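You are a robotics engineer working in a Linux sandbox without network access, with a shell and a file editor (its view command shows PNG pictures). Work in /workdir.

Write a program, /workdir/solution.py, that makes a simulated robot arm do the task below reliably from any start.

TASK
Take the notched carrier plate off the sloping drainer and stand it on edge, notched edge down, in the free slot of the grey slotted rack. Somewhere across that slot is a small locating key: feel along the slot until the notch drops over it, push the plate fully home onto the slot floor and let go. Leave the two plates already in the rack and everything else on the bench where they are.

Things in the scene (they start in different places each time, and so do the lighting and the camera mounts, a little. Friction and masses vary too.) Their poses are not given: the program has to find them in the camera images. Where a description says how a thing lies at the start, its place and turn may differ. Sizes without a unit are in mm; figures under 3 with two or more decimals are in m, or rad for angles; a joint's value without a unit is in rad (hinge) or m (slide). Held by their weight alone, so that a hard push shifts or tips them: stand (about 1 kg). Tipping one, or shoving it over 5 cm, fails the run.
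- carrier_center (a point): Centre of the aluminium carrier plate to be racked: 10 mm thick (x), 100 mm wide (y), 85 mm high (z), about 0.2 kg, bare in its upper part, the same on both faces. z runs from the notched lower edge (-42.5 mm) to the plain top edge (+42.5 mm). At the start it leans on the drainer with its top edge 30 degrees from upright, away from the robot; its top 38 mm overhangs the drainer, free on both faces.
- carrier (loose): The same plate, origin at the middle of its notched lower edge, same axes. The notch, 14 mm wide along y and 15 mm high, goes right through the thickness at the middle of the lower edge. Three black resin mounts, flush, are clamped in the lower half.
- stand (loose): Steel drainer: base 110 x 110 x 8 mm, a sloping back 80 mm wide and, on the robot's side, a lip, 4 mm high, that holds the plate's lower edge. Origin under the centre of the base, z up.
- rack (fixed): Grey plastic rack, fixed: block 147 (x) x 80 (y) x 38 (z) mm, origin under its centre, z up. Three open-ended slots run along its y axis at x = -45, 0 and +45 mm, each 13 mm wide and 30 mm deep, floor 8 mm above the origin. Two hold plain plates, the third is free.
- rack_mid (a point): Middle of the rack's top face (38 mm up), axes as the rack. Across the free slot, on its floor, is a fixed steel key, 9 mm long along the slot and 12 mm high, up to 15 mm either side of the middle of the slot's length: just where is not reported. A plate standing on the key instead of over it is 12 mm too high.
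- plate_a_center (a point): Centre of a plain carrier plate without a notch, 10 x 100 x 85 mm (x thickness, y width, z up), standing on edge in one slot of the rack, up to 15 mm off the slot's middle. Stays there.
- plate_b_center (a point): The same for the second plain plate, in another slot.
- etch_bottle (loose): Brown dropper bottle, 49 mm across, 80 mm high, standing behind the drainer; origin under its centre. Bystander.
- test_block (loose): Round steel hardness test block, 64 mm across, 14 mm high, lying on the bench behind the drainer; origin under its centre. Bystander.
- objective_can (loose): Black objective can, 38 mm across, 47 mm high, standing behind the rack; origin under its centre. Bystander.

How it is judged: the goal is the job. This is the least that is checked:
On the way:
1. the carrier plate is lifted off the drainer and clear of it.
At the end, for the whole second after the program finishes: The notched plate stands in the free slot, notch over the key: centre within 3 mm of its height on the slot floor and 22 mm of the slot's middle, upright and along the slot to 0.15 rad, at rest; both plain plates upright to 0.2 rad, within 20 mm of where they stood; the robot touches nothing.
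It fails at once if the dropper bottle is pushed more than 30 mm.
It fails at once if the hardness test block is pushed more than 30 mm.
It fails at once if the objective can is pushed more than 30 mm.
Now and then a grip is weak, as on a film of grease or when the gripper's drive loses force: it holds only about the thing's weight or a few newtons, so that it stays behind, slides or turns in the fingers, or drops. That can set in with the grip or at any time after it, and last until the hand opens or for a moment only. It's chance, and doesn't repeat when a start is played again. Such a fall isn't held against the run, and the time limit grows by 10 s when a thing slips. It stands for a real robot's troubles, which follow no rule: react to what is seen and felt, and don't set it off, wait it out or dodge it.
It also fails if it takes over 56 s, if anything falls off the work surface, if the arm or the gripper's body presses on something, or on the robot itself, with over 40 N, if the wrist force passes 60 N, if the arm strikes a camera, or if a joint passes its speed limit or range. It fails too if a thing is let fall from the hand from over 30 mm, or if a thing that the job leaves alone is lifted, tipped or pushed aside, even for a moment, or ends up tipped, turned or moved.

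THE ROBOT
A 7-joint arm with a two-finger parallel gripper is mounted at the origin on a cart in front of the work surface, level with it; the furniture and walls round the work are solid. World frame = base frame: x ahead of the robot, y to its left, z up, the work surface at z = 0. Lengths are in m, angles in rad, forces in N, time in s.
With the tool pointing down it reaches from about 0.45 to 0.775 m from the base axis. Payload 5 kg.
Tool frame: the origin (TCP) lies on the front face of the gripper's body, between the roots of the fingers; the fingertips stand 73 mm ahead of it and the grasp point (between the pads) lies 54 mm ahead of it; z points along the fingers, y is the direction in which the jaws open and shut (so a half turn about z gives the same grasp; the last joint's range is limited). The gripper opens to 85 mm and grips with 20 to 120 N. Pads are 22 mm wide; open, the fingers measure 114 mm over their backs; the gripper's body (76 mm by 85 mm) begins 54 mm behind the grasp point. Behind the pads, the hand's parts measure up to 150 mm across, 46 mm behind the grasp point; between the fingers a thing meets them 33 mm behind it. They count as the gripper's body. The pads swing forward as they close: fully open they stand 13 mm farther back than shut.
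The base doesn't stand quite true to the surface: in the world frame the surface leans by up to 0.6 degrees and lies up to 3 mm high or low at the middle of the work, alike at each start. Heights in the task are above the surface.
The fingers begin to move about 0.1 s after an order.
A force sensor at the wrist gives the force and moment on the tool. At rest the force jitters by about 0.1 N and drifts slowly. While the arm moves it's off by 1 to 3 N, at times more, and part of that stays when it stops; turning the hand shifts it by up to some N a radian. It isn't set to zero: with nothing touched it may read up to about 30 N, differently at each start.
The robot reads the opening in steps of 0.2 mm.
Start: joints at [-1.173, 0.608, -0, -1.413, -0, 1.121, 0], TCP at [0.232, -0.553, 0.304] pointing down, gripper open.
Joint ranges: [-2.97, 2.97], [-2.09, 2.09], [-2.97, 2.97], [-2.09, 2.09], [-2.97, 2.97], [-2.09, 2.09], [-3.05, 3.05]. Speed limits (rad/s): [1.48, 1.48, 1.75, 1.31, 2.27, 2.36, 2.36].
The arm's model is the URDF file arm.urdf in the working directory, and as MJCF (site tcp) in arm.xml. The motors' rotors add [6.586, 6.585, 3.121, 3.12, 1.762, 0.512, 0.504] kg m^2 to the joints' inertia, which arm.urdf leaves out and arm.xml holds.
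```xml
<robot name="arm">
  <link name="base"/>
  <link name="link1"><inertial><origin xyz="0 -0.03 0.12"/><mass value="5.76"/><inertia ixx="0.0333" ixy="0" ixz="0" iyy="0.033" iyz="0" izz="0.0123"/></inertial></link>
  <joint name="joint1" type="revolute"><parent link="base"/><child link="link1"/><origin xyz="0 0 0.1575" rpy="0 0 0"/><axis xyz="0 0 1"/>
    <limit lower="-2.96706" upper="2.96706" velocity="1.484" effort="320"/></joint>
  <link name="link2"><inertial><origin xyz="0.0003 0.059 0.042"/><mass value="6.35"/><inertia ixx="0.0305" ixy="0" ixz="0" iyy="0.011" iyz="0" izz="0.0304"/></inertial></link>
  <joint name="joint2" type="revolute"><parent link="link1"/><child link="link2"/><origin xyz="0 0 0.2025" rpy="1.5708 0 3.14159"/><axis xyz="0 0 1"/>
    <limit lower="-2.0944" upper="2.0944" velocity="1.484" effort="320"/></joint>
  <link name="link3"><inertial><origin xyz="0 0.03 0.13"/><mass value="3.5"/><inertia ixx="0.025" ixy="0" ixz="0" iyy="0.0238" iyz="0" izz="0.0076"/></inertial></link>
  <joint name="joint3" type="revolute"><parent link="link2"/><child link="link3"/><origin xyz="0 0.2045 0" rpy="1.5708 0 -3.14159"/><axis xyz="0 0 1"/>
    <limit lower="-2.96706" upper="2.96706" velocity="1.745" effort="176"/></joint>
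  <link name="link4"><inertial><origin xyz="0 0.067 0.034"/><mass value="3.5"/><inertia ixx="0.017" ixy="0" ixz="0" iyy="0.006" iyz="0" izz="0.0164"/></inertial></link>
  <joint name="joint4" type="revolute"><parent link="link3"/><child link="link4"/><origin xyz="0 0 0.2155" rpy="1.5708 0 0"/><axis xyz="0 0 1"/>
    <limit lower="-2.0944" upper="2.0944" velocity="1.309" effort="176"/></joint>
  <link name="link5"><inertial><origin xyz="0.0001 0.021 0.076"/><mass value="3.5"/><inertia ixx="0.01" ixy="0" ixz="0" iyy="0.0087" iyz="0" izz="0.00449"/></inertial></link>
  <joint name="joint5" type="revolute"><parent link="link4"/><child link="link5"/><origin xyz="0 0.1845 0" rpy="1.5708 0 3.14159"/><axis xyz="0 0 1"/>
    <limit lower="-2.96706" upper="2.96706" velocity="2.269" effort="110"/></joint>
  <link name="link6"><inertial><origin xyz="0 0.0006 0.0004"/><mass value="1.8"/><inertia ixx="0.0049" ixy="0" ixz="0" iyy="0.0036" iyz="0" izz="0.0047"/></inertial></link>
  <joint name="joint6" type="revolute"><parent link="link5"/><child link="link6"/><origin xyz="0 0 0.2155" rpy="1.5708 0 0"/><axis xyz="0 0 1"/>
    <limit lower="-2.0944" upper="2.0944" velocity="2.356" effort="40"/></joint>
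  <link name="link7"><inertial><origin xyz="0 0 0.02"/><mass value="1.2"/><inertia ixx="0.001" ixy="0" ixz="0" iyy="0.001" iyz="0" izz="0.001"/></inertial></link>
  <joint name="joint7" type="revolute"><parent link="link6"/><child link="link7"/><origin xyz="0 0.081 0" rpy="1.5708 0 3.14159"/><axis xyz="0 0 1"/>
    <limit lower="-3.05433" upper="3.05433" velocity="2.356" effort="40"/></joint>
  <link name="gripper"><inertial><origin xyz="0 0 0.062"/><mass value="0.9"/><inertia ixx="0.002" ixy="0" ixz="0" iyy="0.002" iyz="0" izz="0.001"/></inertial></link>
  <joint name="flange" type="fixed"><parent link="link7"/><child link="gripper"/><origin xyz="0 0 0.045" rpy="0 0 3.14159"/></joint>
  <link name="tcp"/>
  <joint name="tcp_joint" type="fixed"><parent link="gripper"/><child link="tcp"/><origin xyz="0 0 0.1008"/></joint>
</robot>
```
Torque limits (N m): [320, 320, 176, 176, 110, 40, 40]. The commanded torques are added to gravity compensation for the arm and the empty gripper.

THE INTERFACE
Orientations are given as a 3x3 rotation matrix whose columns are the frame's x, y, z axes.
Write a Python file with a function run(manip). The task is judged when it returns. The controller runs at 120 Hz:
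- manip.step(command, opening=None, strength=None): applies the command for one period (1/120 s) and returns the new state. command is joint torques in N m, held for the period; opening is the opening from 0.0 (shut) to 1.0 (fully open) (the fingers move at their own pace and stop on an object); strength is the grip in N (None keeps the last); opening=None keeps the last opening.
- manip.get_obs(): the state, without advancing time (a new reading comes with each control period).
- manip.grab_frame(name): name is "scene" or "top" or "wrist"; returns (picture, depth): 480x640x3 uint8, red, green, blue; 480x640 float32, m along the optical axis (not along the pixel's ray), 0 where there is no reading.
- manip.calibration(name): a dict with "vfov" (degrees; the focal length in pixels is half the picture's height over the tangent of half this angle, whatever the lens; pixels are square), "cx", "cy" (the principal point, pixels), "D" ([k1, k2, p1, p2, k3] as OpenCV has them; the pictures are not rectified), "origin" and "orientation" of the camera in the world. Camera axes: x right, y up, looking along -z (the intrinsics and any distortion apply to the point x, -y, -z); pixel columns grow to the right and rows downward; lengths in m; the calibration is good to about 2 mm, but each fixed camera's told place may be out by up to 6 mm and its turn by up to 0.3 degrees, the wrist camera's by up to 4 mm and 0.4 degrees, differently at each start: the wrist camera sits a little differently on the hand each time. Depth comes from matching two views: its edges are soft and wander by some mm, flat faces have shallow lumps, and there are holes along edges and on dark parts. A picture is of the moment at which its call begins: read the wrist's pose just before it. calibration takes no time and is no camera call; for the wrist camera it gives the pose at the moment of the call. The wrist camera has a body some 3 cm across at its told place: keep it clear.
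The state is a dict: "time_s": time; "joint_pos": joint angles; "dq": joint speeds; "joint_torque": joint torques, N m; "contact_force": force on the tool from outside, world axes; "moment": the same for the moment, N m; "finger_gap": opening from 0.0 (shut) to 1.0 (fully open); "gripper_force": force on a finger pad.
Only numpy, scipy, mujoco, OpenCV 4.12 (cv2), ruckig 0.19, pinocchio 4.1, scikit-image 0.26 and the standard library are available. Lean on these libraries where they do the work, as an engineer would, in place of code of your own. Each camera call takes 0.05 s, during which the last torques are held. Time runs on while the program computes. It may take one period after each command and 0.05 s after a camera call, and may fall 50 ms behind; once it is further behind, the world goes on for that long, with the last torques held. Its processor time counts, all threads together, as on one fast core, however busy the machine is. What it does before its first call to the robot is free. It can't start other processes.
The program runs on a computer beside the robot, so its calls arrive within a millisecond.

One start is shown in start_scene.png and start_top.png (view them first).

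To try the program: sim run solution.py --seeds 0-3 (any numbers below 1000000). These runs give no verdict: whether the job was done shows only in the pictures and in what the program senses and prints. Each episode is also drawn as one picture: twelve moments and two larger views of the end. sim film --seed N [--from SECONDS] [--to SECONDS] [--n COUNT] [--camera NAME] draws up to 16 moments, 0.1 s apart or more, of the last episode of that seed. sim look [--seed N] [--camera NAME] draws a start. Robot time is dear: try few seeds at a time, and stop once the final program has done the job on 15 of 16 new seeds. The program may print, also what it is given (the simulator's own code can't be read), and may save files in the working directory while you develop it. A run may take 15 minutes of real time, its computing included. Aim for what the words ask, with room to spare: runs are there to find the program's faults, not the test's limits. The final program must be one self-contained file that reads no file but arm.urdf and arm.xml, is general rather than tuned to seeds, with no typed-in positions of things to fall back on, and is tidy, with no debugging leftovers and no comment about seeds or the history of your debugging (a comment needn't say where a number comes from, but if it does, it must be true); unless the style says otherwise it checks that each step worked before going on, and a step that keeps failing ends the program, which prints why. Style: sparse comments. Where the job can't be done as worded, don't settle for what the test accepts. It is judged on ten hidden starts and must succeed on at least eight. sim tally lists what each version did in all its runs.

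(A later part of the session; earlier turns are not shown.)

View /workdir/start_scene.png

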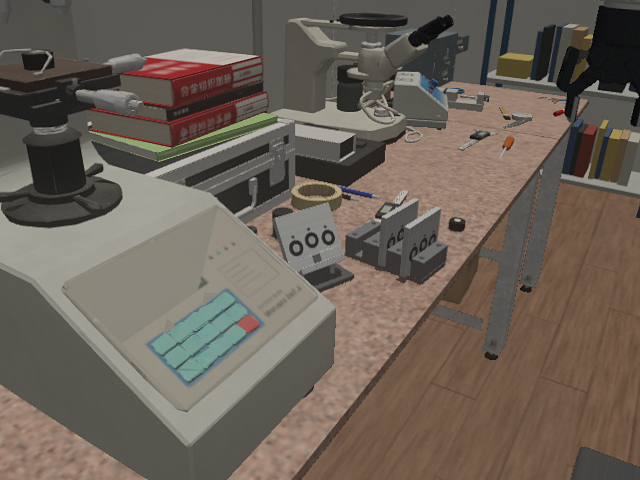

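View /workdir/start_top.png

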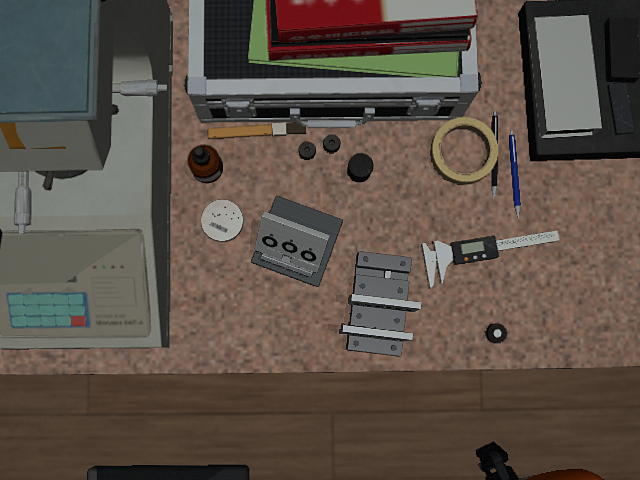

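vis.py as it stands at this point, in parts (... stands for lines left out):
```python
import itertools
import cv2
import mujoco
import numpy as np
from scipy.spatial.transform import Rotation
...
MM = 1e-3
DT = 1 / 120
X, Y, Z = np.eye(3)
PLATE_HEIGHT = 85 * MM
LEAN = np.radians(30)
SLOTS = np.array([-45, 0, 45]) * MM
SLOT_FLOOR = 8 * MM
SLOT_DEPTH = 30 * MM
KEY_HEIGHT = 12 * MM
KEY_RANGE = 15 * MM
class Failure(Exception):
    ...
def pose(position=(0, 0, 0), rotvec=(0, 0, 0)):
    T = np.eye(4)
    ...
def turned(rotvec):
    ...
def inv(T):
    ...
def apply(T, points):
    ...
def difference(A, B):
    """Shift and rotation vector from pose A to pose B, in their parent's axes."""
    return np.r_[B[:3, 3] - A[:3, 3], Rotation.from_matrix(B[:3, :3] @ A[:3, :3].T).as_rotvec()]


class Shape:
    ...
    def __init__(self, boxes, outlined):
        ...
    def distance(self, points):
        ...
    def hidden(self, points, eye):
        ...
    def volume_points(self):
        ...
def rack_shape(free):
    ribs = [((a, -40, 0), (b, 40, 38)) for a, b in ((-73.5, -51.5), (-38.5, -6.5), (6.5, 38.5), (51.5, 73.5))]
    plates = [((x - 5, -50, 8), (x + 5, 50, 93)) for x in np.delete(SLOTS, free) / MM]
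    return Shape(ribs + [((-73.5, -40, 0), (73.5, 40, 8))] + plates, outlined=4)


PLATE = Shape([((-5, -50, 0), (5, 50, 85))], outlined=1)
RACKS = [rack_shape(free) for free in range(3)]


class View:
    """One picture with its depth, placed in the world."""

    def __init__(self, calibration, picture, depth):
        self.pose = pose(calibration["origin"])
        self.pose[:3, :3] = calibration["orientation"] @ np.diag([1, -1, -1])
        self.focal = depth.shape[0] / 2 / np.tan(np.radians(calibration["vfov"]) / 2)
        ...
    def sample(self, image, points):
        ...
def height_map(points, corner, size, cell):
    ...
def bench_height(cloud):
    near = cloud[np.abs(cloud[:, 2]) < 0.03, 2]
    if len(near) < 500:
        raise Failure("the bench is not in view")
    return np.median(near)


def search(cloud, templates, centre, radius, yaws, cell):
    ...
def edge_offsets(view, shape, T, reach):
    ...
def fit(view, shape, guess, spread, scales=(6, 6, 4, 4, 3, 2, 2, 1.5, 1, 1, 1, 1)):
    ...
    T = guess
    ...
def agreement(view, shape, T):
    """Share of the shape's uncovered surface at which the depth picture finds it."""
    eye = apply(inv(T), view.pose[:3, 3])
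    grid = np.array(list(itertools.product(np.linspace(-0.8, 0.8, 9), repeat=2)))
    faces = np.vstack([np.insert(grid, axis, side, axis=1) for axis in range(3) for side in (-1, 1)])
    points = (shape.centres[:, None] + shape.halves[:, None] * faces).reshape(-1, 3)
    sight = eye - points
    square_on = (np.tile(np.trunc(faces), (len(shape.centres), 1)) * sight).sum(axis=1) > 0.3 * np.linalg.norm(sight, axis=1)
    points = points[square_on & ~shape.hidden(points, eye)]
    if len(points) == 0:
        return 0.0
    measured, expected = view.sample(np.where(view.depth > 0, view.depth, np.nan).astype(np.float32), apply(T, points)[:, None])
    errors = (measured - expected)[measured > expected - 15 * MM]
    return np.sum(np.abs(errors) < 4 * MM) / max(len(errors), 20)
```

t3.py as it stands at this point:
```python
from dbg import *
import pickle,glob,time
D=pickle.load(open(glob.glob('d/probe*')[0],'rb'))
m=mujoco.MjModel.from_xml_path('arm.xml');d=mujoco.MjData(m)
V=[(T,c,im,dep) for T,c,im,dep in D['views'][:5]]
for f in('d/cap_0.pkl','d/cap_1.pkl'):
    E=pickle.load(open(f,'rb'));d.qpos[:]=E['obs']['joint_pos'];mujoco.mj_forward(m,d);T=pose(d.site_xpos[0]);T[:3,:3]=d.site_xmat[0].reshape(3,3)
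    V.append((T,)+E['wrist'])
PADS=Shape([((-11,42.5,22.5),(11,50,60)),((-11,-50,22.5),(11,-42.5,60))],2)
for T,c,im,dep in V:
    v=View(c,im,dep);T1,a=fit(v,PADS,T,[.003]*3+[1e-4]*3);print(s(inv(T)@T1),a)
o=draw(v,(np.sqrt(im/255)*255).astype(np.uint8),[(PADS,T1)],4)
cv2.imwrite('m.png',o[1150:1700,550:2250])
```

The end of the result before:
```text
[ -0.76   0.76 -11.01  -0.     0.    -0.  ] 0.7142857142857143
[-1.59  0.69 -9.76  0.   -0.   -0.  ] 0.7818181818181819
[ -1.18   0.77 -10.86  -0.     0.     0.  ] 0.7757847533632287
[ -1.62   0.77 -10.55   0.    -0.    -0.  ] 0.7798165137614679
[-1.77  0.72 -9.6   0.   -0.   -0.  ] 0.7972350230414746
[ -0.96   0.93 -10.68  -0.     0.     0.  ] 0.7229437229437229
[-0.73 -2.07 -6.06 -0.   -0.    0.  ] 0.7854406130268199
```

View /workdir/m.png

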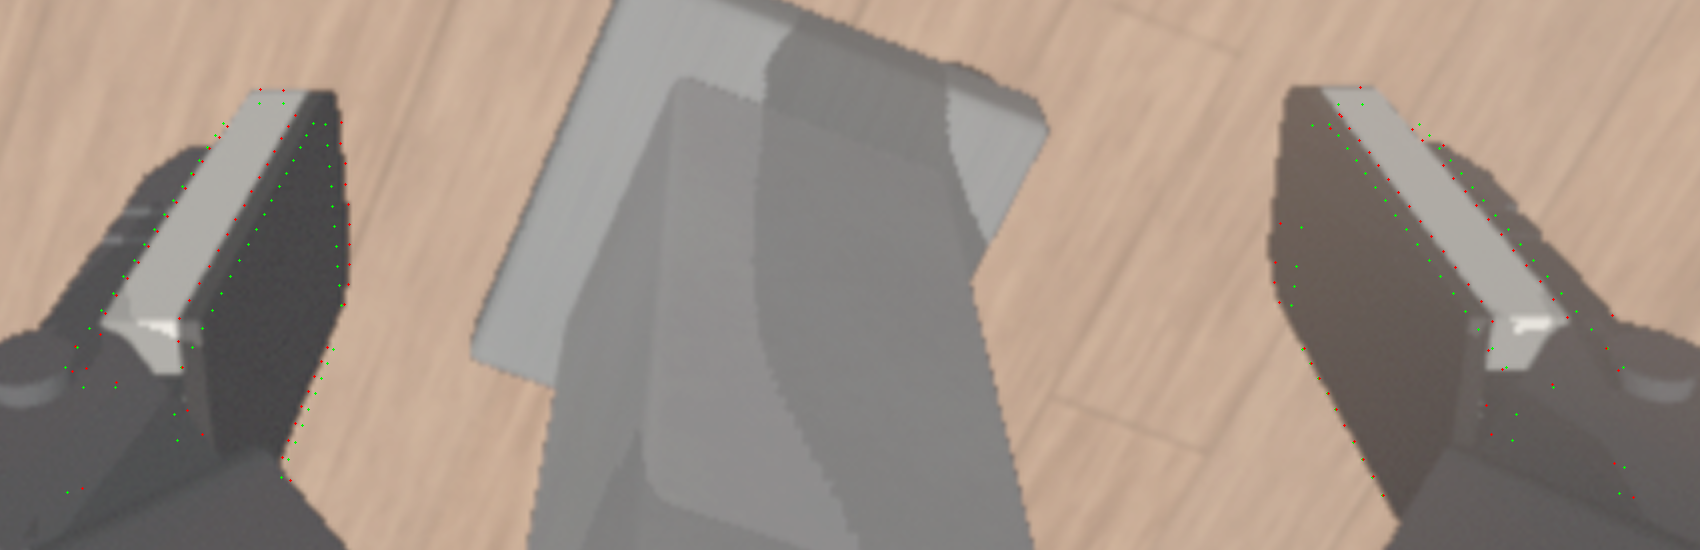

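```bash
cd /workdir; cat > solution.py <<'E'
"""Take the notched carrier plate off the drainer and seat it over the key in the rack's free slot."""
import itertools

import cv2
import mujoco
import numpy as np
from scipy.spatial import cKDTree
from scipy.spatial.transform import Rotation

cv2.setNumThreads(1)

MM = 1e-3
DT = 1 / 120
X, Y, Z = np.eye(3)

PLATE_HEIGHT = 85 * MM
PLATE_WEIGHT = 2.0
LEAN = np.radians(30)
SLOTS = np.array([-45, 0, 45]) * MM
SLOT_FLOOR = 8 * MM
SLOT_DEPTH = 30 * MM
KEY_HEIGHT = 12 * MM
KEY_RANGE = 15 * MM

FULL_OPENING = 85 * MM
SLOT_OPENING = 26 * MM
GRASP_POINT = 54 * MM
GRIP = 80.0
PRESS = 5.0
CLEARANCE = 30 * MM
ATTEMPTS = 4

STIFF = np.array([5000, 5000, 5000, 250, 250, 250.0])
DAMPING = np.array([450, 450, 450, 18, 18, 18.0])

# Hand pointing down a plate: jaws across its thickness, camera on the robot's right.
HAND_DOWN = np.array([[0, -1, 0, 0], [-1, 0, 0, 0], [0, 0, -1, 0], [0, 0, 0, 1.0]])


class Failure(Exception):
    """The job cannot go on."""


class Setback(Exception):
    """This attempt went wrong; the plate must be found and taken again."""


# ---------------------------------------------------------------- geometry

def pose(position=(0, 0, 0), rotvec=(0, 0, 0)):
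    T = np.eye(4)
    T[:3, :3] = cv2.Rodrigues(np.array(rotvec, float))[0]
    T[:3, 3] = position
    return T


def turned(rotvec):
    return pose(rotvec=rotvec)


def inv(T):
    return np.linalg.inv(T)


def apply(T, points):
    return points @ T[:3, :3].T + T[:3, 3]


def difference(A, B):
    """Shift and rotation vector from pose A to pose B, in their parent's axes."""
    return np.r_[B[:3, 3] - A[:3, 3], Rotation.from_matrix(B[:3, :3] @ A[:3, :3].T).as_rotvec()]


def offset(A, B):
    """The same in A's own axes."""
    return difference(np.eye(4), inv(A) @ B)


def heading(T):
    return np.arctan2(-T[0, 1], T[1, 1])


class Shape:
    """Boxes given by their low and high corners in mm; screens are boxes whose place is only roughly known."""

    def __init__(self, boxes, screens=()):
        self.known = len(boxes)
        corners = np.array([*boxes, *screens], float) * MM
        self.low, self.high = corners.min(axis=(0, 1)), corners.max(axis=(0, 1))
        self.centres, self.halves = corners.mean(axis=1), (corners[:, 1] - corners[:, 0]) / 2
        edges, faces = [], []
        for centre, half in zip(self.centres[:self.known], self.halves):
            for axis, along in enumerate(np.eye(3)):
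                for a, b in itertools.product((-1, 1), repeat=2):
                    edges += [(centre + np.roll([0, a, b], axis) * half + s * along, along)
                              for s in np.arange(2 * MM - half[axis], half[axis] - MM, 2 * MM)]
                for side, a, b in itertools.product((-1, 1), *[np.linspace(-0.7, 0.7, 9)] * 2):
                    faces.append((centre + np.roll([side, a, b], axis) * half, side * along))
        self.edges, self.faces = np.array(edges), np.array(faces)

    def distance(self, points):
        """Signed distance from the surface, its outward normal, and whether that surface is a known one."""
        offsets = points[:, None] - self.centres
        excess = np.abs(offsets) - self.halves
        distances = np.linalg.norm(np.maximum(excess, 0), axis=2) + np.minimum(excess.max(axis=2), 0)
        nearest = np.arange(len(points)), distances.argmin(axis=1)
        excess = excess[nearest]
        normals = np.maximum(excess, 0) + 1e-9 * np.eye(3)[excess.argmax(axis=1)]
        normals *= np.where(offsets[nearest] < 0, -1, 1) / np.linalg.norm(normals, axis=1, keepdims=True)
        return distances[nearest], normals, nearest[1] < self.known

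    def hidden(self, points, eye):
        rays = (eye - points)[:, None] + 1e-12
        middle = (self.centres - points[:, None]) / rays
        reach = (self.halves - 0.05 * MM) / np.abs(rays)
        enter, leave = (middle - reach).max(axis=2), (middle + reach).min(axis=2)
        return ((enter < leave) & (leave > 0)).any(axis=1)

    def filling(self):
        return np.vstack([centre + half * (np.indices(n).reshape(3, -1).T * 2 / (n - 1) - 1)
                          for centre, half in zip(self.centres, self.halves)
                          for n in [(half / MM).astype(int) + 2]])


def rack_shape(free):
    ribs = [((a, -40, 0), (b, 40, 38)) for a, b in ((-73.5, -51.5), (-38.5, -6.5), (6.5, 38.5), (51.5, 73.5))]
    plates = [((x - 7.5, -52, 0), (x + 7.5, 52, 93)) for x in np.delete(SLOTS, free) / MM]
    floor = ((SLOTS[free] / MM - 7, -40, 0), (SLOTS[free] / MM + 7, 40, 8))
    return Shape(ribs, plates + [floor])


PLATE = Shape([((-5, -50, 0), (5, 50, 85))])
RACKS = [rack_shape(free) for free in range(3)]
OPEN_PADS = Shape([((-11, 42.5, 22.5), (11, 50, 60)), ((-11, -50, 22.5), (11, -42.5, 60))])
# The drainer's groove carries the plate's lower edge above the bench.
ON_DRAINER = pose((-20 * MM, 0, 34 * MM), LEAN * Y)


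# ---------------------------------------------------------------- vision

class View:
    """One picture with its depth, placed in the world."""

    def __init__(self, calibration, picture, depth):
        self.pose = pose(calibration["origin"])
        self.pose[:3, :3] = calibration["orientation"] @ np.diag([1, -1, -1])
        self.focal = depth.shape[0] / 2 / np.tan(np.radians(calibration["vfov"]) / 2)
        self.K = np.array([[self.focal, 0, calibration["cx"]], [0, self.focal, calibration["cy"]], [0, 0, 1]])
        self.D = np.asarray(calibration["D"], float)
        self.picture = np.sqrt(picture.astype(np.float32))
        self.depth = np.where(depth > 0, depth, np.float32("nan"))
        rows, columns = np.nonzero(depth[::2, ::2] > 0)
        rays = cv2.undistortPoints(2 * np.c_[columns, rows].astype(np.float32)[:, None], self.K, self.D)[:, 0]
        self.cloud = apply(self.pose, np.c_[rays, np.ones(len(rays))] * depth[2 * rows, 2 * columns, None])

    def sample(self, image, points):
        """The image's values where the world points (n, m, 3) appear, and the points' depths."""
        local = apply(inv(self.pose), points)
        rays = local[..., :2] / local[..., 2:]
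        r2 = (rays ** 2).sum(axis=-1, keepdims=True)
        pixels = rays * (1 + r2 * (self.D[0] + r2 * self.D[1])) * self.focal + self.K[:2, 2]
        return cv2.remap(image, pixels.astype(np.float32), None, cv2.INTER_LINEAR), local[..., 2]


def height_map(points, centre, size, cell):
    heights = np.zeros(size[::-1], np.float32)
    index = np.floor((points[:, :2] - centre) / cell + size / 2).astype(int)
    inside = ((index >= 0) & (index < size)).all(axis=1)
    np.maximum.at(heights, (index[inside, 1], index[inside, 0]), points[inside, 2].clip(0, 0.2).astype(np.float32))
    return cv2.GaussianBlur(heights, (0, 0), 0.8)


def search(view, templates, margin, cell=4 * MM):
    """The point set that best matches something standing on the bench within reach: its number and pose."""
    radii = np.linalg.norm(view.cloud[:, :2], axis=1)
    bench = view.cloud[(np.abs(view.cloud[:, 2]) < 0.03) & (radii < 0.8)]
    if len(bench) < 500:
        raise Failure("the bench is not in view")
    centre, size = np.median(bench, axis=0), np.array([181, 181])
    scene = height_map(view.cloud[radii < 0.85] - centre[2] * Z, centre[:2], size, cell)
    maps = [height_map(points, 0, (2 * (np.abs(points[:, :2]).max(axis=0) + margin) / cell).astype(int) | 1, cell)
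            for points in templates]
    matches = []
    for yaw in range(-88, 90, 4):
        spun = cv2.warpAffine(scene, cv2.getRotationMatrix2D((size // 2).tolist(), yaw, 1), size)
        for number, heights in enumerate(maps):
            cost, _, place, _ = cv2.minMaxLoc(cv2.matchTemplate(spun, heights, cv2.TM_SQDIFF))
            shift = (np.array(place) + np.array(heights.shape[::-1]) // 2 - size // 2) * cell
            matches.append((cost / (heights ** 2).sum(), number, yaw, *shift))
    _, number, yaw, x, y = min(matches)
    return number, pose([*centre[:2], 0], np.radians(yaw) * Z) @ pose((x, y, 0))


def edge_offsets(view, shape, T, reach):
    """Visible edge points, the directions across them, and how far along those the picture's edges lie."""
    eye = apply(inv(T), view.pose[:3, 3])
    points, tangents = shape.edges[~shape.hidden(shape.edges[:, 0], eye)].transpose(1, 0, 2)
    across = np.cross(tangents, points - eye)
    across /= np.linalg.norm(across, axis=1, keepdims=True)
    steps = np.linspace(-reach, reach, 21)
    lines = apply(T, points[:, None] + steps[:, None] * across[:, None])
    colours, depths = view.sample(view.picture, lines)
    measured, _ = view.sample(view.depth, lines)
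    covered = (measured < depths - 15 * MM).any(axis=1) | (colours.sum(axis=2) == 0).any(axis=1)
    slope = np.linalg.norm(colours[:, 2:] - colours[:, :-2], axis=2) / (steps[2] - steps[0]) * MM
    steps = steps[1:-1]
    peak = (slope * np.exp(-(steps / reach) ** 2)).argmax(axis=1)
    around = slope ** 2 * (np.abs(steps - steps[peak, None]) < 0.7 * MM)
    offsets = around @ steps / (around.sum(axis=1) + 1e-9)
    good = ~covered & (slope.max(axis=1) > 0.6)
    return points[good], across[good], offsets[good]


def agreement(view, shape, T):
    """Share of the shape's uncovered surface at which the depth picture finds it."""
    eye = apply(inv(T), view.pose[:3, 3])
    points, normals = shape.faces.transpose(1, 0, 2)
    square_on = ((eye - points) * normals).sum(axis=1) > 0.3 * np.linalg.norm(eye - points, axis=1)
    measured, expected = view.sample(view.depth, apply(T, points)[:, None])
    errors = (measured - expected)[square_on & ~shape.hidden(points, eye)]
    errors = errors[errors > -15 * MM]
    return np.sum(np.abs(errors) < 3 * MM) / max(len(errors), 15)


def fit(view, shape, guess, spread):
    """Refine a pose on depth, then on the picture's edges too; spread says how far out the guess may be."""
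    local = apply(inv(guess), view.cloud)
    cloud = view.cloud[((local > shape.low - 20 * MM) & (local < shape.high + 20 * MM)).all(axis=1)]
    cloud = cloud[::len(cloud) // 1500 + 1]
    prior = np.diag(1 / np.square(spread))
    T = guess
    for scale in np.array([8, 8, 6, 6, 4, 4, 3, 3, 2, 2, 2, 1.5, 1, 1, 1]) * MM:
        points = apply(inv(T), cloud)
        errors, normals, known = shape.distance(points)
        facing = ((apply(inv(T), view.pose[:3, 3]) - points) * normals).sum(axis=1) > 0
        weights = (known & facing) / (1 + (errors / scale) ** 2) ** 2 / (5 * MM) ** 2
        if scale <= 2 * MM:
            edge_points, across, offsets = edge_offsets(view, shape, T, 1.5 * scale + 0.5 * MM)
            points, normals, errors = np.r_[points, edge_points], np.r_[normals, across], np.r_[errors, offsets]
            weights = np.r_[weights, 1 / (1 + (2 * offsets / scale) ** 2) ** 2 / MM ** 2]
        J = np.c_[normals, np.cross(points, normals)]
        step = np.linalg.solve(J.T @ (J * weights[:, None]) + prior,
                               J.T @ (weights * errors) + prior @ offset(T, guess))
        T = T @ pose(step[:3], step[3:])
    return T, agreement(view, shape, T)


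# ---------------------------------------------------------------- arm

class Arm:
    """Cartesian impedance control of the tool, with the gripper and the cameras."""

    def __init__(self, manip):
        self.model = mujoco.MjModel.from_xml_path("arm.xml")
        self.data = mujoco.MjData(self.model)
        self.manip = manip
        self.opening = FULL_OPENING
        self.load = 0.0
        self.camera_shift = 0.0
        self.read(manip.get_obs())
        self.target = self.tool

    def kinematics(self, q):
        self.data.qpos[:] = q
        mujoco.mj_fwdPosition(self.model, self.data)
        T, J = pose(self.data.site_xpos[0]), np.zeros((6, 7))
        T[:3, :3] = self.data.site_xmat[0].reshape(3, 3)
        mujoco.mj_jacSite(self.model, self.data, J[:3], J[3:], 0)
        return T, J

    def read(self, obs):
        self.time, self.q, self.dq = obs["time_s"], obs["joint_pos"], obs["dq"]
        self.force = obs["contact_force"]
        self.gap = obs["finger_gap"] * FULL_OPENING
        self.tool, self.J = self.kinematics(self.q)

    def send(self, torque):
        torque = torque + self.J[2] * self.load
        self.read(self.manip.step(torque, self.opening / FULL_OPENING, GRIP))

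    def step(self, velocity=np.zeros(6), acceleration=np.zeros(6), axes=np.eye(3), stiffness=STIFF, limit=np.inf):
        """One period of a spring to the target; its stiffness and force limit apply along the given axes."""
        model, data, J = self.model, self.data, self.J
        data.qpos[:], data.qvel[:] = self.q, 0
        mujoco.mj_forward(model, data)
        gravity = data.qfrc_bias.copy()
        data.qvel[:] = self.dq
        mujoco.mj_forward(model, data)
        M, J_dot = np.zeros((7, 7)), np.zeros((6, 7))
        mujoco.mj_fullM(model, data, M)
        mujoco.mj_jacDot(model, data, J_dot[:3], J_dot[3:], data.site_xpos[0], model.site_bodyid[0])
        mobility = np.linalg.solve(M, J.T)
        inertia = np.linalg.inv(J @ mobility)
        frame = np.kron(np.eye(2), axes)
        spring = np.clip(stiffness * (frame.T @ difference(self.tool, self.target)), -limit, limit)
        damper = DAMPING * np.sqrt(stiffness / STIFF) * (frame.T @ (velocity - J @ self.dq))
        wrench = frame @ (spring + damper) + inertia @ (acceleration - J_dot @ self.dq)
        elbow_up = M @ (-200 * self.q[2] * np.eye(7)[2] - 20 * self.dq)
        elbow_up -= J.T @ inertia @ mobility.T @ elbow_up
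        self.send(J.T @ wrench + elbow_up + data.qfrc_bias - gravity)

    def hold(self, seconds, **spring):
        for _ in range(round(seconds / DT)):
            self.step(**spring)

    def move(self, goal, speed=0.2, max_force=20.0):
        """Go straight to the goal; if something is in the way, stop and back off."""
        start, unloaded = self.target, self.force
        path = difference(start, goal)
        distance, angle = np.linalg.norm(path[:3]), np.linalg.norm(path[3:])
        count = round(max(distance / speed, angle / 0.7, 3 * np.sqrt(distance), 0.4) / DT)
        for u in np.arange(1, count + 1) / count:
            done = u ** 3 * (10 - 15 * u + 6 * u * u)
            self.target = turned(done * path[3:]) @ start
            self.target[:3, 3] = start[:3, 3] + done * path[:3]
            self.step(path * 30 * (u * (1 - u)) ** 2 / (count * DT),
                      path * 60 * u * (1 - u) * (1 - 2 * u) / (count * DT) ** 2)
            if np.linalg.norm(self.force - unloaded) > max_force:
                self.target = pose(-3 * MM * path[:3] / max(distance, MM)) @ self.tool
                self.hold(0.4)
                raise Setback("the hand met something on its way")

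    def set_opening(self, opening, speed=0.15, **spring):
        start = min(self.opening, self.gap) if opening < self.gap else self.gap
        for self.opening in np.linspace(start, opening, int(abs(opening - start) / speed / DT) + 2):
            self.step(**spring)
        self.hold(0.3, **spring)

    def look(self, name="wrist"):
        """Come to rest and take a picture; the arm floats in place until the next step."""
        self.hold(0.25)
        self.send(np.zeros(7))
        calibration = dict(self.manip.calibration(name))
        if name == "wrist":
            calibration["origin"] = calibration["origin"] + self.camera_shift * self.tool[:3, 1]
        return View(calibration, *self.manip.grab_frame(name))

    def resume(self):
        self.read(self.manip.get_obs())

    def clearance(self, goal, obstacles):
        """Room between the obstacles and the forearm, wrist and hand with the tool at the goal."""
        q = self.q.copy()
        for _ in range(25):
            T, J = self.kinematics(q)
            error = difference(T, goal)
            if np.abs(error).max() < 1e-3:
                break
            J[:, 2] = 0
            change = np.linalg.lstsq(J, error, rcond=1e-3)[0]
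            q += change * min(1, 0.4 / np.abs(change).max())
        else:
            return -np.inf
        if (np.abs(q) > self.model.jnt_range[:, 1] - 0.08).any() or q[3] > -0.4:
            return -np.inf
        elbow, wrist = self.data.body("link4").xpos, self.data.body("link6").xpos
        hand = np.array([[0, 0, -0.14], [0, 0, -0.07], [0, 0.045, 0], [0, -0.045, 0], [0.075, 0, -0.07]])
        centres = np.r_[np.linspace(elbow, wrist, 7), apply(goal, hand)]
        radii = np.r_[[0.068] * 7, 0.055, 0.045, 0.035, 0.035, 0.025]
        return (obstacles.query(centres, [4], distance_upper_bound=0.15)[0][:, 0] - radii).min()


# ---------------------------------------------------------------- the job

class Job:
    def __init__(self, manip):
        self.arm = Arm(manip)
        self.obstacles = self.seat = self.drainer = None
        self.plate = None
        self.in_hand = None

    def survey(self):
        """Place the rack, the plate and the tall equipment roughly, from above."""
        arm = self.arm
        _, free_pads = arm.look(), arm.tool
        pads, _ = fit(_, OPEN_PADS, free_pads, [1e-4, 3e-3, 1e-4, 1e-4, 1e-4, 1e-4])
        arm.camera_shift = -np.clip(offset(free_pads, pads)[1], -5 * MM, 5 * MM)
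        arm.resume()
        view = arm.look("top")
        free, rack = search(view, [shape.filling() for shape in RACKS], margin=12 * MM)
        _, drainer = search(view, [apply(ON_DRAINER, PLATE.filling())], margin=20 * MM)
        self.plate = self.drainer = drainer @ ON_DRAINER
        own_arm = np.linalg.norm(view.cloud[:, :2] - arm.tool[:2, 3], axis=1) < 0.17
        self.obstacles = cKDTree(view.cloud[(view.cloud[:, 2] > 0.15) & ~own_arm])
        arm.resume()
        return free, rack

    def measure_rack(self, free, rack):
        """Set the seat: the plate's pose when it is home, over the key as well as that can be seen."""
        for _ in range(3):
            self.arm.move(rack @ pose((SLOTS[free] - 8 * MM, 35 * MM, 0.2)) @ HAND_DOWN)
            view = self.arm.look()
            guess = rack
            rack, score = fit(view, RACKS[free], guess, [0.01, 0.01, 0.01, 0.005, 0.005, 0.1])
            self.arm.resume()
            x, y, z = apply(inv(rack), view.cloud).T
            filled = [np.sum((np.abs(x - slot) < 8 * MM) & (np.abs(y) < 0.04) & (z > 0.06) & (z < 0.1))
                      for slot in SLOTS]
            if score > 0.7 and np.argmin(filled) == free and np.abs(offset(guess, rack)[[0, 5]] * [10, 1]).max() < 0.07:
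                break
            free = np.argmin(filled)
        else:
            raise Failure("the rack's free slot could not be made out")
        key = y[(np.abs(x - SLOTS[free]) < 3 * MM) & (np.abs(y) < KEY_RANGE + 8 * MM)
                & (np.abs(z - SLOT_FLOOR - KEY_HEIGHT) < 3 * MM)]
        self.slot = rack @ pose((SLOTS[free], 0, SLOT_FLOOR))
        self.key = np.clip(np.median(key), -KEY_RANGE, KEY_RANGE) if len(key) > 5 else 0.0

    def in_slot(self, plate):
        return (np.abs(offset(self.slot, plate)[:3]) < [6 * MM, 60 * MM, SLOT_DEPTH]).all()

    def seated(self, plate):
        centre = apply(inv(self.slot) @ plate, PLATE_HEIGHT / 2 * Z) - PLATE_HEIGHT / 2 * Z
        return ((np.abs(centre) < [5 * MM, 21 * MM, 3 * MM]).all()
                and np.abs(offset(self.slot, plate)[3:]).max() < 0.11)

    def find_plate(self):
        """Look for the loose plate where it was last known to be, then on the drainer and in the slot."""
        arm = self.arm
        for guess in (self.plate, self.drainer, self.slot @ pose((0, self.key, KEY_HEIGHT / 2))):
            standing = self.in_slot(guess)
            above = pose([*apply(guess, PLATE_HEIGHT / 2 * Z)[:2], 0.21 if standing else 0.23], heading(guess) * Z)
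            arm.move(above @ pose((0, 10 * MM, 0) if standing else (-10 * MM, -60 * MM, 0)) @ HAND_DOWN)
            if not standing:
                arm.set_opening(FULL_OPENING)
            view = arm.look()
            for _ in range(2):
                guess, score = fit(view, PLATE, guess, [0.01, 0.01, 0.01, 0.1, 0.05, 0.1])
            arm.resume()
            if score > 0.7:
                self.plate = guess
                return
        raise Failure("the plate is neither on the drainer nor in the slot")

    def plan_grasp(self):
        """Where the plate is gripped, and its pose in the hand.

        The closing fingers tip a leaning plate off the drainer's back. Tipping it further, or
        rolling the hand in the plate's plane, keeps the wrist away from tall equipment.
        """
        lean = np.arcsin(-self.plate[2, 0])
        tips = [min(lean, np.radians(a)) for a in (3, 10, 17)] if lean > 0.2 else [0]
        options = []
        for tip, roll in itertools.product(tips, np.radians([0, 10, 20, -10])):
            tipped = self.plate @ turned(-tip * Y)
            grasp = (pose((PLATE_HEIGHT - 13 * MM + 7 * MM * abs(roll)) * Z, roll * X)
                     @ pose(GRASP_POINT * Z) @ HAND_DOWN)
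            room = min(self.arm.clearance(tipped @ pose(rise * Z) @ grasp, self.obstacles) for rise in (0, 0.04, 0.08))
            options.append((min(room, CLEARANCE) - 0.02 * tip - 0.01 * abs(roll), room, tip, roll, tipped, grasp))
        _, room, tip, roll, tipped, grasp = max(options, key=lambda option: option[0])
        if room < 0:
            raise Failure("there is no room for the arm to reach the plate")
        return tipped, inv(grasp), min(SLOT_OPENING + 2 * PLATE_HEIGHT * np.sin(1.1 * tip), FULL_OPENING)

    def pick(self):
        arm = self.arm
        plate, in_hand, opening = self.plan_grasp()
        arm.resume()
        arm.opening = opening
        arm.move(plate @ pose(50 * MM * Z) @ inv(in_hand))
        arm.move(plate @ inv(in_hand), speed=0.05, max_force=10)
        yielding = STIFF * [0.1, 1, 1, 1, 1, 1]
        arm.set_opening(0, speed=0.04, axes=plate[:3, :3], stiffness=yielding)
        arm.target = arm.tool
        if not 6 * MM < arm.gap < 14 * MM:
            raise Setback("the fingers did not close on the plate")
        self.in_hand, arm.load = in_hand, PLATE_WEIGHT

    def check_hold(self):
        """Measure the plate's pose in the hand again; returns how far its lower edge has slipped."""
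        arm = self.arm
        view, tool = arm.look(), arm.tool
        if arm.gap < 6 * MM:
            raise Setback("the plate left the fingers")
        view.cloud = view.cloud[apply(inv(tool), view.cloud)[:, 0] > 20 * MM]
        pivot = pose(apply(inv(self.in_hand), GRASP_POINT * Z))
        best, best_score = None, 0
        for slide, swing in itertools.product((0, 15 * MM), (0, 0.3, -0.3)):
            guess = tool @ self.in_hand @ pivot @ pose(-slide * Z, swing * X) @ inv(pivot)
            plate, score = fit(view, PLATE, guess, [2 * MM, 0.01, 0.01, 0.2, 0.007, 0.007])
            if score > best_score:
                best, best_score = plate, score
            if score > 0.8:
                break
        arm.resume()
        if best_score < 0.5:
            raise Setback("the plate cannot be seen in the hand")
        before, self.in_hand = self.in_hand, inv(tool) @ best
        return np.linalg.norm(offset(before, self.in_hand)[:3])

    def carry_to(self, plate, **limits):
        self.arm.move(plate @ inv(self.in_hand), **limits)

    def held(self):
        return self.arm.tool @ self.in_hand

    def lift(self):
        """Draw the plate out along its own height, high enough to pass over the racked plates."""
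        start = self.held()
        self.carry_to(start @ pose(12 * MM * Z), max_force=10)
        if self.check_hold() > 7 * MM:
            self.carry_to(start, max_force=6)
            raise Setback("the plate slid in the fingers")
        top = self.slot[2, 3] + (SLOT_DEPTH + 10 * MM if self.in_slot(start) else PLATE_HEIGHT + 20 * MM)
        self.carry_to(start @ pose((top - start[2, 3]) / start[2, 2] * Z))
        self.check_hold()
        return top - self.slot[2, 3]

    def bring_over_slot(self, height):
        for _ in range(3):
            self.carry_to(self.slot @ pose((0, self.key, height)))
            self.plate = self.slot @ pose((0, self.key, KEY_HEIGHT / 2))
            if self.check_hold() < 3 * MM and height < SLOT_DEPTH + 15 * MM:
                self.carry_to(self.slot @ pose((0, self.key, SLOT_DEPTH + 4 * MM)))
                return
            height = SLOT_DEPTH + 12 * MM
        raise Setback("the plate keeps slipping")

    def place(self):
        """The plate's lower edge relative to the slot: across, along, above the floor."""
        return apply(inv(self.slot), self.held()[:3, 3])

    def press(self, across, along, force=PRESS, loose=(1, 1)):
        """One period of bearing down with a set force."""
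        self.arm.target = self.slot @ pose((across, along, -4 * MM)) @ inv(self.in_hand)
        self.arm.step(axes=self.slot[:3, :3], stiffness=STIFF * [*loose, 0.4, 1, 1, 1],
                      limit=np.array([12, 12, force, 5, 5, 5]))

    def sink(self, across, along, **pressing):
        """Bear down until the plate stops; returns its height above the slot floor."""
        heights = []
        while len(heights) < 36 or heights[-24] - heights[-1] > 0.3 * MM:
            self.press(across, along, **pressing)
            heights.append(self.place()[2])
        return heights[-1]

    def feel(self, start, ends, speed):
        """Slide to each end in turn, bearing down, until the plate drops; returns where it did."""
        level = self.place()[2]
        for end in ends:
            for point in np.linspace(start, end, int(np.linalg.norm(np.subtract(end, start)) / speed / DT) + 2):
                self.press(*point)
                if self.place()[2] < level - 2.5 * MM:
                    return self.place()[:2]
            start = end
        raise Setback("the plate did not drop in")

    def insert(self):
        across, along = 0.0, self.key
        if self.sink(across, along) > SLOT_DEPTH - 4 * MM:
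            across, _ = self.feel((0, along), [(4 * MM, along), (-4 * MM, along)], speed=4 * MM)
        if self.sink(across, along, loose=(0.2, 1)) > KEY_HEIGHT / 2:
            across, reach = self.place()[0], KEY_RANGE + 3 * MM
            ends = [(across, y) for y in (along + 6 * MM, along - 6 * MM, -reach, reach)]
            across, along = self.feel((across, along), ends, speed=10 * MM)
        height = self.sink(across, along, force=1.6 * PRESS, loose=(0.2, 0.2))
        self.plate = self.held()
        if height > 4 * MM:
            raise Setback("the plate stopped short of the slot floor")

    def let_go(self):
        """Open the fingers and draw them off along the plate."""
        arm = self.arm
        arm.target, arm.load = arm.tool, 0.0
        arm.set_opening(max(SLOT_OPENING, arm.opening), speed=0.05)
        up = Z if self.in_hand is None else self.held()[:3, 2]
        self.in_hand = None
        arm.move(pose(up * max(0.21 - arm.tool[2, 3], 0)) @ arm.target)

    def do(self):
        self.measure_rack(*self.survey())
        self.find_plate()
        for _ in range(ATTEMPTS):
            try:
                self.pick()
                self.bring_over_slot(self.lift())
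                self.insert()
            except Setback as setback:
                print(f"{self.arm.time:.1f} s: {setback}")
            self.let_go()
            self.find_plate()
            if self.seated(self.plate):
                return
        raise Failure(f"the plate is not seated after {ATTEMPTS} attempts")


def run(manip):
    job = Job(manip)
    try:
        job.do()
        print(f"The plate is seated ({job.arm.time:.1f} s).")
    except (Failure, Setback) as reason:
        print(f"Stopped at {job.arm.time:.1f} s: {reason}.")
    job.arm.hold(0.3)
    job.arm.send(np.zeros(7))
E
cat > trace.txt <<'E'

# ---- development tracing
import pickle,os
np.set_printoptions(precision=2,suppress=True,linewidth=170)
LOG=[];FR=[];EV=[];A=[None]
def _s(T): return np.r_[T[:3,3]*1e3,np.degrees(Rotation.from_matrix(T[:3,:3]).as_euler('ZYX'))]
def _say(*a): print('%5.2f'%(A[0].time if A[0] else 0),*a)
_read=Arm.read
def read(s,o):
    _read(s,o);A[0]=s
    LOG.append(np.r_[o['time_s'],s.tool[:3,3],getattr(s,'target',s.tool)[:3,3],o['contact_force'],o['moment'],s.gap,o['gripper_force']])
Arm.read=read
_vi=View.__init__
def vi(s,c,p,d): _vi(s,c,p,d);FR.append((A[0].time,A[0].tool,c,p,d))
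View.__init__=vi
_fit=fit
def fit(v,sh,g,sp,*a,**k):
    T,sc=_fit(v,sh,g,sp,*a,**k);n='plate' if sh is PLATE else 'pads' if sh is OPEN_PADS else 'rack%d'%RACKS.index(sh)
    EV.append((len(FR)-1,n,g,T,sc,sp))
    if VERB:_say('  fit',n,_s(T),'d',offset(g,T)*([1e3]*3+[57.3]*3),'%.2f'%sc)
    return T,sc
def wrap(n,f):
    o=getattr(Job,n)
    def w(s,*a,**k):
        r=o(s,*a,**k);_say(n,f(s,r));return r
    setattr(Job,n,w)
wrap('measure_rack',lambda s,r:(_s(s.slot),round(s.key*1e3,1),round(s.arm.camera_shift*1e3,1)))
wrap('plan_grasp',lambda s,r:('tip',round(offset(s.plate,r[0])[4]*57.3),'roll',round(np.degrees(np.arcsin(r[1][2,1]))),_s(s.plate),'room',round(1e3*min(s.arm.clearance(r[0]@pose(h*Z)@inv(r[1]),s.obstacles) for h in(0,.08)).clip(-1,1))))
wrap('check_hold',lambda s,r:(_s(inv(HAND_DOWN)@s.in_hand),'gap %.1f grip %.0f'%(s.arm.gap*1e3,LOG[-1][-1])))
wrap('sink',lambda s,r:s.place()*1e3)
wrap('feel',lambda s,r:s.place()*1e3)
wrap('seated',lambda s,r:(r,_s(inv(s.slot)@s.plate)))
_run=run
def run(m):
    try:_run(m)
    finally:
        tag='%05d'%int(abs(FR[1][2]['origin'][0])*1e5);print('tag',tag)
        pickle.dump((np.array(LOG),FR,EV),open('d/run_%s.pkl'%tag,'wb'))
E
cat > go.sh <<'E'
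#!/bin/bash
(cat solution.py; echo "VERB=${V:-0}"; cat trace.txt; [ -n "$X" ] && cat $X) > dev.py
sim run dev.py --seeds $1
E
chmod +x go.sh
cat > t4.py <<'E'
from solution import *
import pickle,time
np.set_printoptions(precision=2,suppress=True,linewidth=170)
def s(T): return np.r_[T[:3,3]*1e3,np.degrees(Rotation.from_matrix(T[:3,:3]).as_euler('ZYX'))]
for f in('d/cap_0.pkl','d/cap_1.pkl'):
    D=pickle.load(open(f,'rb'))
    class M:
        def get_obs(s): return D['obs']
        def step(s,*a): return D['obs']
        def calibration(s,n): return D[n][0]
        def grab_frame(s,n): return D[n][1:]
    j=Job(M());t=time.time();fr,R=j.survey();print(fr,s(R),s(j.plate),j.arm.camera_shift,time.time()-t)
for x in(.44,.52,.58):
  for y in(-.2,-.23,-.28):
    for yaw in(-30,0,30):
        j.plate=pose((x,y,.034),np.radians(yaw)*Z)@turned(LEAN*Y);t=time.time()
        try:
            r=j.plan_grasp();t=time.time()-t
            ab=pose([*apply(j.plate,PLATE_HEIGHT/2*Z)[:2],.23],heading(j.plate)*Z)@pose((-.01,-.06,0))@HAND_DOWN
            print(x,y,yaw,'tip',round(offset(j.plate,r[0])[4]*57.3),'roll',round(np.degrees(np.arcsin(r[1][2,1]))),np.array([j.arm.clearance(r[0]@pose(h*Z)@inv(r[1]),j.obstacles) for h in(0,.04,.08)]+[j.arm.clearance(ab,j.obstacles)])*1e3,'%.2f'%t)
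        except Failure as e: print(x,y,yaw,e)
E
python t4.py
```

```text
2 [ 497.23 -377.21    0.    -16.      0.      0.  ] [ 562.38 -215.74   34.     28.     30.      0.  ] -0.000551430746430668 0.2217721939086914
0 [ 497.24 -416.35    0.     16.      0.      0.  ] [ 442.27 -209.63   34.    -16.     30.      0.  ] 0.0024163582013042085 0.1959848403930664
0.44 -0.2 -30 tip -3 roll 0 [ 84.5   94.67 111.1     inf] 0.03
0.44 -0.2 0 tip -3 roll 10 [70.42 67.96 59.55   inf] 0.03
0.44 -0.2 30 tip -17 roll 10 [32.79 30.78 43.27 98.39] 0.04
0.44 -0.23 -30 tip -3 roll 0 [112.4   inf   inf   inf] 0.04
0.44 -0.23 0 tip -3 roll 0 [72.48 57.11 44.4    inf] 0.04
0.44 -0.23 30 tip -3 roll 20 [59.88 46.27 32.69   inf] 0.03
0.44 -0.28 -30 tip -3 roll 0 [inf inf inf inf] 0.03
0.44 -0.28 0 tip -3 roll 0 [  inf   inf 80.42   inf] 0.03
0.44 -0.28 30 tip -3 roll 10 [100.26  61.35  40.97    inf] 0.03
0.52 -0.2 -30 tip -3 roll 0 [66.35 81.05 79.01   inf] 0.04
0.52 -0.2 0 tip -3 roll 10 [56.72 44.92 36.86   inf] 0.03
0.52 -0.2 30 tip -17 roll 20 [42.49 36.2  37.26 89.03] 0.03
0.52 -0.23 -30 tip -3 roll 0 [ 96.15 110.19 100.95    inf] 0.04
0.52 -0.23 0 tip -3 roll 10 [78.65 67.7  57.76   inf] 0.04
0.52 -0.23 30 tip -10 roll 20 [63.21 46.8  33.28   inf] 0.04
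0.52 -0.28 -30 tip -3 roll 0 [   inf 108.46  99.02    inf] 0.03
0.52 -0.28 0 tip -3 roll 0 [78.69 67.79 57.91   inf] 0.03
0.52 -0.28 30 tip -3 roll 20 [54.25 62.21 47.48   inf] 0.03
0.58 -0.2 -30 tip -3 roll 10 [ 68.9   56.09  49.42 108.29] 0.03
0.58 -0.2 0 tip -10 roll 10 [48.72 39.65 33.12 78.63] 0.04
0.58 -0.2 30 tip -17 roll 20 [42.25 34.2  24.03 57.08] 0.03
0.58 -0.23 -30 tip -10 roll 0 [78.13 66.45 67.79   inf] 0.03
0.58 -0.23 0 tip -10 roll 10 [ 65.95  54.23  52.29 112.81] 0.03
0.58 -0.23 30 tip -17 roll 20 [68.7  58.32 48.72 93.67] 0.03
0.58 -0.28 -30 tip -10 roll 0 [75.28 64.08 64.62   inf] 0.04
0.58 -0.28 0 tip -10 roll 0 [ 66.64  53.46  52.63 109.61] 0.04
0.58 -0.28 30 tip -10 roll 10 [56.2  43.39 31.19 92.84] 0.03
```

```bash
cd /workdir; V=1 ./go.sh 1-2
```

```text
seed 1: ran (26.75 s, 0.21 s of it while the program computed)
  peaks (forces smoothed over 0.04 s; joint_speed as a share of its limit): {'wrist_N': 8.31, 'joint_speed': 0.81}
  printed:
     0.26   fit pads [ 234.58 -552.01  303.44  -67.21    0.06 -180.  ] d [-0.02 -2.41  0.    0.   -0.   -0.  ] 0.71
     2.67   fit rack0 [ 502.14 -420.85   -1.73   15.72    0.04    0.06] d [ 0.52 -2.7  -1.73  0.06  0.04 -0.28] 1.00
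     2.72 measure_rack (array([ 458.83, -433.05,    6.31,   15.72,    0.04,    0.06]), np.float64(-2.6), np.float64(2.4))
     4.38   fit plate [ 450.16 -214.61   33.2   -15.64   29.6     0.31] d [ 9.4   1.07  4.5   0.13 -0.4   0.31] 0.83
     4.38   fit plate [ 450.17 -214.62   33.2   -15.64   29.6     0.3 ] d [ 0.   -0.01  0.01 -0.   -0.   -0.  ] 0.83
     4.42 plan_grasp ('tip', -3, 'roll', 0, array([ 450.17, -214.62,   33.2 ,  -15.64,   29.6 ,    0.3 ]), 'room', 73)
     8.27   fit plate [ 456.75 -216.68   49.53  -15.51   26.6     0.  ] d [ 0.15 -0.12  5.46 -0.36 -0.08  0.13] 0.00
     8.27   fit plate [ 450.03 -213.32   34.99  -15.61   26.74    1.61] d [  0.08 -23.32  -7.51 -15.91   0.07   0.03] 1.00
     8.32 check_hold (array([   0.08,    1.22, -136.85,    0.04,    0.06,    1.28]), 'gap 9.7 grip 16')
    8.7 s: the plate slid in the fingers
    11.96   fit plate [ 450.   -214.64   33.23  -15.7    29.71    0.26] d [-0.15 -0.06 -0.06 -0.01  0.11 -0.05] 0.91
    11.96   fit plate [ 450.02 -214.67   33.27  -15.69   29.68    0.27] d [-0.   -0.03  0.05 -0.   -0.03  0.01] 0.91
    12.01 seated (np.False_, array([ 50.65, 212.63,  26.77, -31.42,  29.61,   0.23]))
    12.01 plan_grasp ('tip', -3, 'roll', 0, array([ 450.02, -214.67,   33.27,  -15.69,   29.68,    0.27]), 'room', 73)
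    15.82   fit plate [ 455.06 -216.55   44.57  -15.57   26.35    0.43] d [ 0.89 -0.43  0.32  0.1  -0.41  0.12] 0.99
    15.87 check_hold (array([   0.89,   -0.43, -125.68,    0.12,   -0.41,    0.1 ]), 'gap 8.9 grip 78')
    16.94   fit plate [ 486.3  -224.94  111.44  -15.63   26.96    0.41] d [-0.34  0.26  0.05  0.11  0.24  0.05] 1.00
    16.99 check_hold (array([   0.55,   -0.17, -125.63,    0.17,   -0.17,    0.21]), 'gap 8.9 grip 78')
    18.63   fit plate [ 460.05 -436.08  111.03   15.75   -0.34   -0.46] d [ 0.32 -0.65 -0.3  -0.47 -0.29  0.03] 1.00
    18.68 check_hold (array([   0.87,   -0.82, -125.93,    0.2 ,   -0.46,   -0.26]), 'gap 8.9 grip 78')
    19.69   fit plate [ 459.13 -435.02   48.54   15.61    0.2     0.46] d [-0.28  0.61  0.24  0.41  0.18 -0.11] 1.00
    19.74 check_hold (array([   0.59,   -0.21, -125.7 ,    0.09,   -0.28,    0.15]), 'gap 8.9 grip 78')
    22.34 sink [ 0.03 -2.7   0.36]
    22.64 sink [ 0.01 -2.67  0.33]
    22.94 sink [-0.05 -2.74  0.27]
    25.09   fit plate [ 462.79 -434.83    6.17   15.84   -2.52    0.23] d [ 3.38 -0.05 -0.4   0.14 -2.56  0.13] 0.94
    25.09   fit plate [ 467.2  -433.47    6.49   15.8    -5.64    0.28] d [ 4.62  0.11  0.12  0.05 -3.11 -0.03] 0.94
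    25.14 seated (np.True_, array([ 7.94, -2.67,  0.2 ,  0.09, -5.68,  0.22]))
    The plate is seated (25.1 s).
    tag 43585
seed 2: ran (49.95 s, 0.22 s of it while the program computed)
  peaks (forces smoothed over 0.04 s; joint_speed as a share of its limit): {'wrist_N': 17.13, 'joint_speed': 0.56}
  printed:
     0.26   fit pads [ 231.93 -553.16  303.44  -67.2     0.06 -180.  ] d [ 0.01  0.51  0.   -0.    0.   -0.  ] 0.32
     2.89   fit rack2 [ 492.38 -376.74   -1.83  -14.17   -0.02   -0.  ] d [-3.7   0.55 -1.83 -0.   -0.02  1.83] 1.00
     2.94 measure_rack (array([ 536.01, -387.75,    6.18,  -14.17,   -0.02,   -0.  ]), np.float64(-10.9), np.float64(-0.5))
     4.62   fit plate [ 559.42 -213.27   32.7    26.91   29.6     0.05] d [-2.53  3.84 -2.96  0.59 -0.4  -0.94] 0.88
     4.62   fit plate [ 559.41 -213.26   32.67   26.91   29.61    0.06] d [ 0.    0.01 -0.02  0.    0.01  0.  ] 0.88
     4.67 plan_grasp ('tip', -17, 'roll', 20, array([ 559.41, -213.26,   32.67,   26.91,   29.61,    0.06]), 'room', 48)
     9.43   fit plate [ 561.96 -211.03   46.86   26.75   13.07    0.34] d [-0.7   0.92  2.4   0.34  0.48 -0.16] 0.99
     9.47 check_hold (array([  -0.7 ,  -23.77, -122.01,   -0.32,    0.4 ,  -19.66]), 'gap 8.9 grip 78')
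    10.51   fit plate [ 576.04 -205.24  111.01   26.97   12.6    -0.13] d [ 0.16 -0.26 -0.05 -0.19 -0.    0.05] 0.99
    10.56 check_hold (array([  -0.54,  -24.03, -121.97,   -0.27,    0.41,  -19.85]), 'gap 8.9 grip 78')
    12.22   fit plate [ 533.05 -397.86  111.24  -14.18   -0.03    0.12] d [-0.26  0.28  0.08  0.17  0.08  0.02] 1.00
    12.28 check_hold (array([  -0.8 ,  -23.73, -122.  ,   -0.27,    0.5 ,  -19.68]), 'gap 8.9 grip 78')
    13.28   fit plate [ 533.11 -398.2    48.15  -14.16    0.15    0.07] d [-0.24  0.11  0.03  0.08  0.16  0.01] 1.00
    13.33 check_hold (array([  -1.04,  -23.62, -122.  ,   -0.32,    0.65,  -19.6 ]), 'gap 8.9 grip 78')
    15.85 sink [  0.02 -10.99   1.  ]
    16.15 sink [  0.05 -11.03   0.96]
    16.45 sink [  0.03 -11.17   0.87]
    18.73   fit plate [ 537.95 -401.05    5.88  -13.96   -2.86   -0.02] d [ 5.1  -1.25 -1.17 -0.1  -2.86  0.21] 0.99
    18.73   fit plate [ 543.98 -401.9     6.52  -14.11   -6.92    0.49] d [ 6.08  0.63  0.34  0.49 -4.06 -0.14] 1.00
    18.77 seated (np.False_, array([ 11.19, -11.76,   0.34,   0.06,  -6.91,   0.49]))
    18.77 plan_grasp ('tip', 0, 'roll', 0, array([ 543.98, -401.9 ,    6.52,  -14.11,   -6.92,    0.49]), 'room', 1000)
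    21.7 s: the hand met something on its way
    24.95   fit plate [ 549.79 -403.91    9.18  -14.19  -16.24    0.24] d [ 6.4  -0.52  1.9  -0.26 -9.32 -0.02] 0.65
    24.95   fit plate [ 553.52 -405.32   10.47  -14.21  -19.04    0.23] d [ 4.16 -0.45  0.13 -0.02 -2.8  -0.  ] 0.61
    26.96   fit plate [ 556.86 -219.23   35.46   27.9    27.71    1.59] d [-8.29 -0.22 -3.1   1.64 -2.29 -0.06] 0.00
    26.96   fit plate [ 556.92 -219.08   36.24   28.07   27.59    1.96] d [-0.25  0.12  0.75  0.29 -0.12  0.16] 0.00
    28.46   fit plate [ 534.44 -399.41    6.19  -13.88   -5.34    0.09] d [ 1.32 -0.8  -5.99  0.1  -5.33  0.29] 0.98
    28.46   fit plate [ 535.79 -399.91    6.15  -13.96   -6.36    0.06] d [ 1.43 -0.16 -0.18 -0.04 -1.02 -0.08] 0.97
    28.51 seated (np.False_, array([  2.76, -11.84,  -0.04,   0.21,  -6.34,   0.06]))
    28.51 plan_grasp ('tip', 0, 'roll', 0, array([ 535.79, -399.91,    6.15,  -13.96,   -6.36,    0.06]), 'room', 1000)
    31.69   fit plate [ 534.7  -399.84   18.17  -14.14   -6.16    0.1 ] d [-0.17 -0.13  0.05  0.03  0.16 -0.16] 1.00
    31.74 check_hold (array([  -0.17,   -0.13, -125.95,   -0.16,    0.16,    0.03]), 'gap 8.9 grip 79')
    32.50   fit plate [ 531.89 -398.78   46.09  -14.05   -6.36    0.11] d [-0.04  0.18 -0.06  0.04 -0.05 -0.08] 1.00
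    32.55 check_hold (array([  -0.2 ,    0.05, -126.01,   -0.24,    0.12,    0.07]), 'gap 8.9 grip 79')
    33.21   fit plate [ 533.01 -397.85   46.42  -14.27   -0.13    0.01] d [-0.08  0.19  0.13  0.08  0.12 -0.1 ] 1.00
    33.26 check_hold (array([  -0.28,    0.24, -125.88,   -0.34,    0.24,    0.15]), 'gap 8.9 grip 79')
    35.84 sink [ -0.06 -11.    -0.24]
    36.14 sink [ -0.06 -10.97  -0.26]
    36.44 sink [ -0.01 -10.95  -0.22]
    38.60   fit plate [ 537.97 -400.36    5.92  -13.99   -3.52   -0.19] d [ 4.99 -0.79 -0.04 -0.22 -3.5   0.18] 0.97
    38.60   fit plate [ 544.87 -401.49    6.67  -13.96   -8.22    0.05] d [ 7.01  0.57  0.32  0.24 -4.7   0.03] 0.97
    38.65 seated (np.False_, array([ 11.95, -11.15,   0.49,   0.21,  -8.2 ,   0.05]))
    38.65 plan_grasp ('tip', 0, 'roll', 0, array([ 544.87, -401.49,    6.67,  -13.96,   -8.22,    0.05]), 'room', 1000)
    41.6 s: the hand met something on its way
    44.83   fit plate [ 549.97 -403.1     9.28  -14.26  -16.21    0.36] d [ 5.65 -0.33  1.82  0.25 -7.99 -0.27] 0.65
    44.83   fit plate [ 553.54 -405.29   10.7   -14.09  -19.03   -0.13] d [ 4.24 -1.25  0.25 -0.44 -2.83  0.17] 0.57
    46.84   fit plate [ 556.82 -217.93   40.08   28.15   29.95    2.1 ] d [-10.11   0.95   1.19   2.02  -0.04   0.13] 0.00
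    46.84   fit plate [ 557.88 -219.19   42.53   28.09   28.89    2.29] d [-0.93 -1.52  2.34  0.22 -1.07 -0.01] 0.00
    48.29   fit plate [ 534.67 -398.65    6.26  -13.87   -5.36    0.21] d [ 1.36 -0.01 -5.92  0.22 -5.35  0.31] 0.95
    48.29   fit plate [ 536.07 -399.57    6.11  -13.89   -6.47   -0.13] d [ 1.56 -0.56 -0.3  -0.34 -1.11 -0.01] 0.96
    48.34 seated (np.False_, array([  2.95, -11.45,  -0.07,   0.28,  -6.46,  -0.13]))
    Stopped at 48.3 s: the plate is not seated after 4 attempts.
    tag 42213
seed 1 drawn, picture: /workdir/pics/film_6_1.png
seed 2 drawn, picture: /workdir/pics/film_6_2.png
2 run
```

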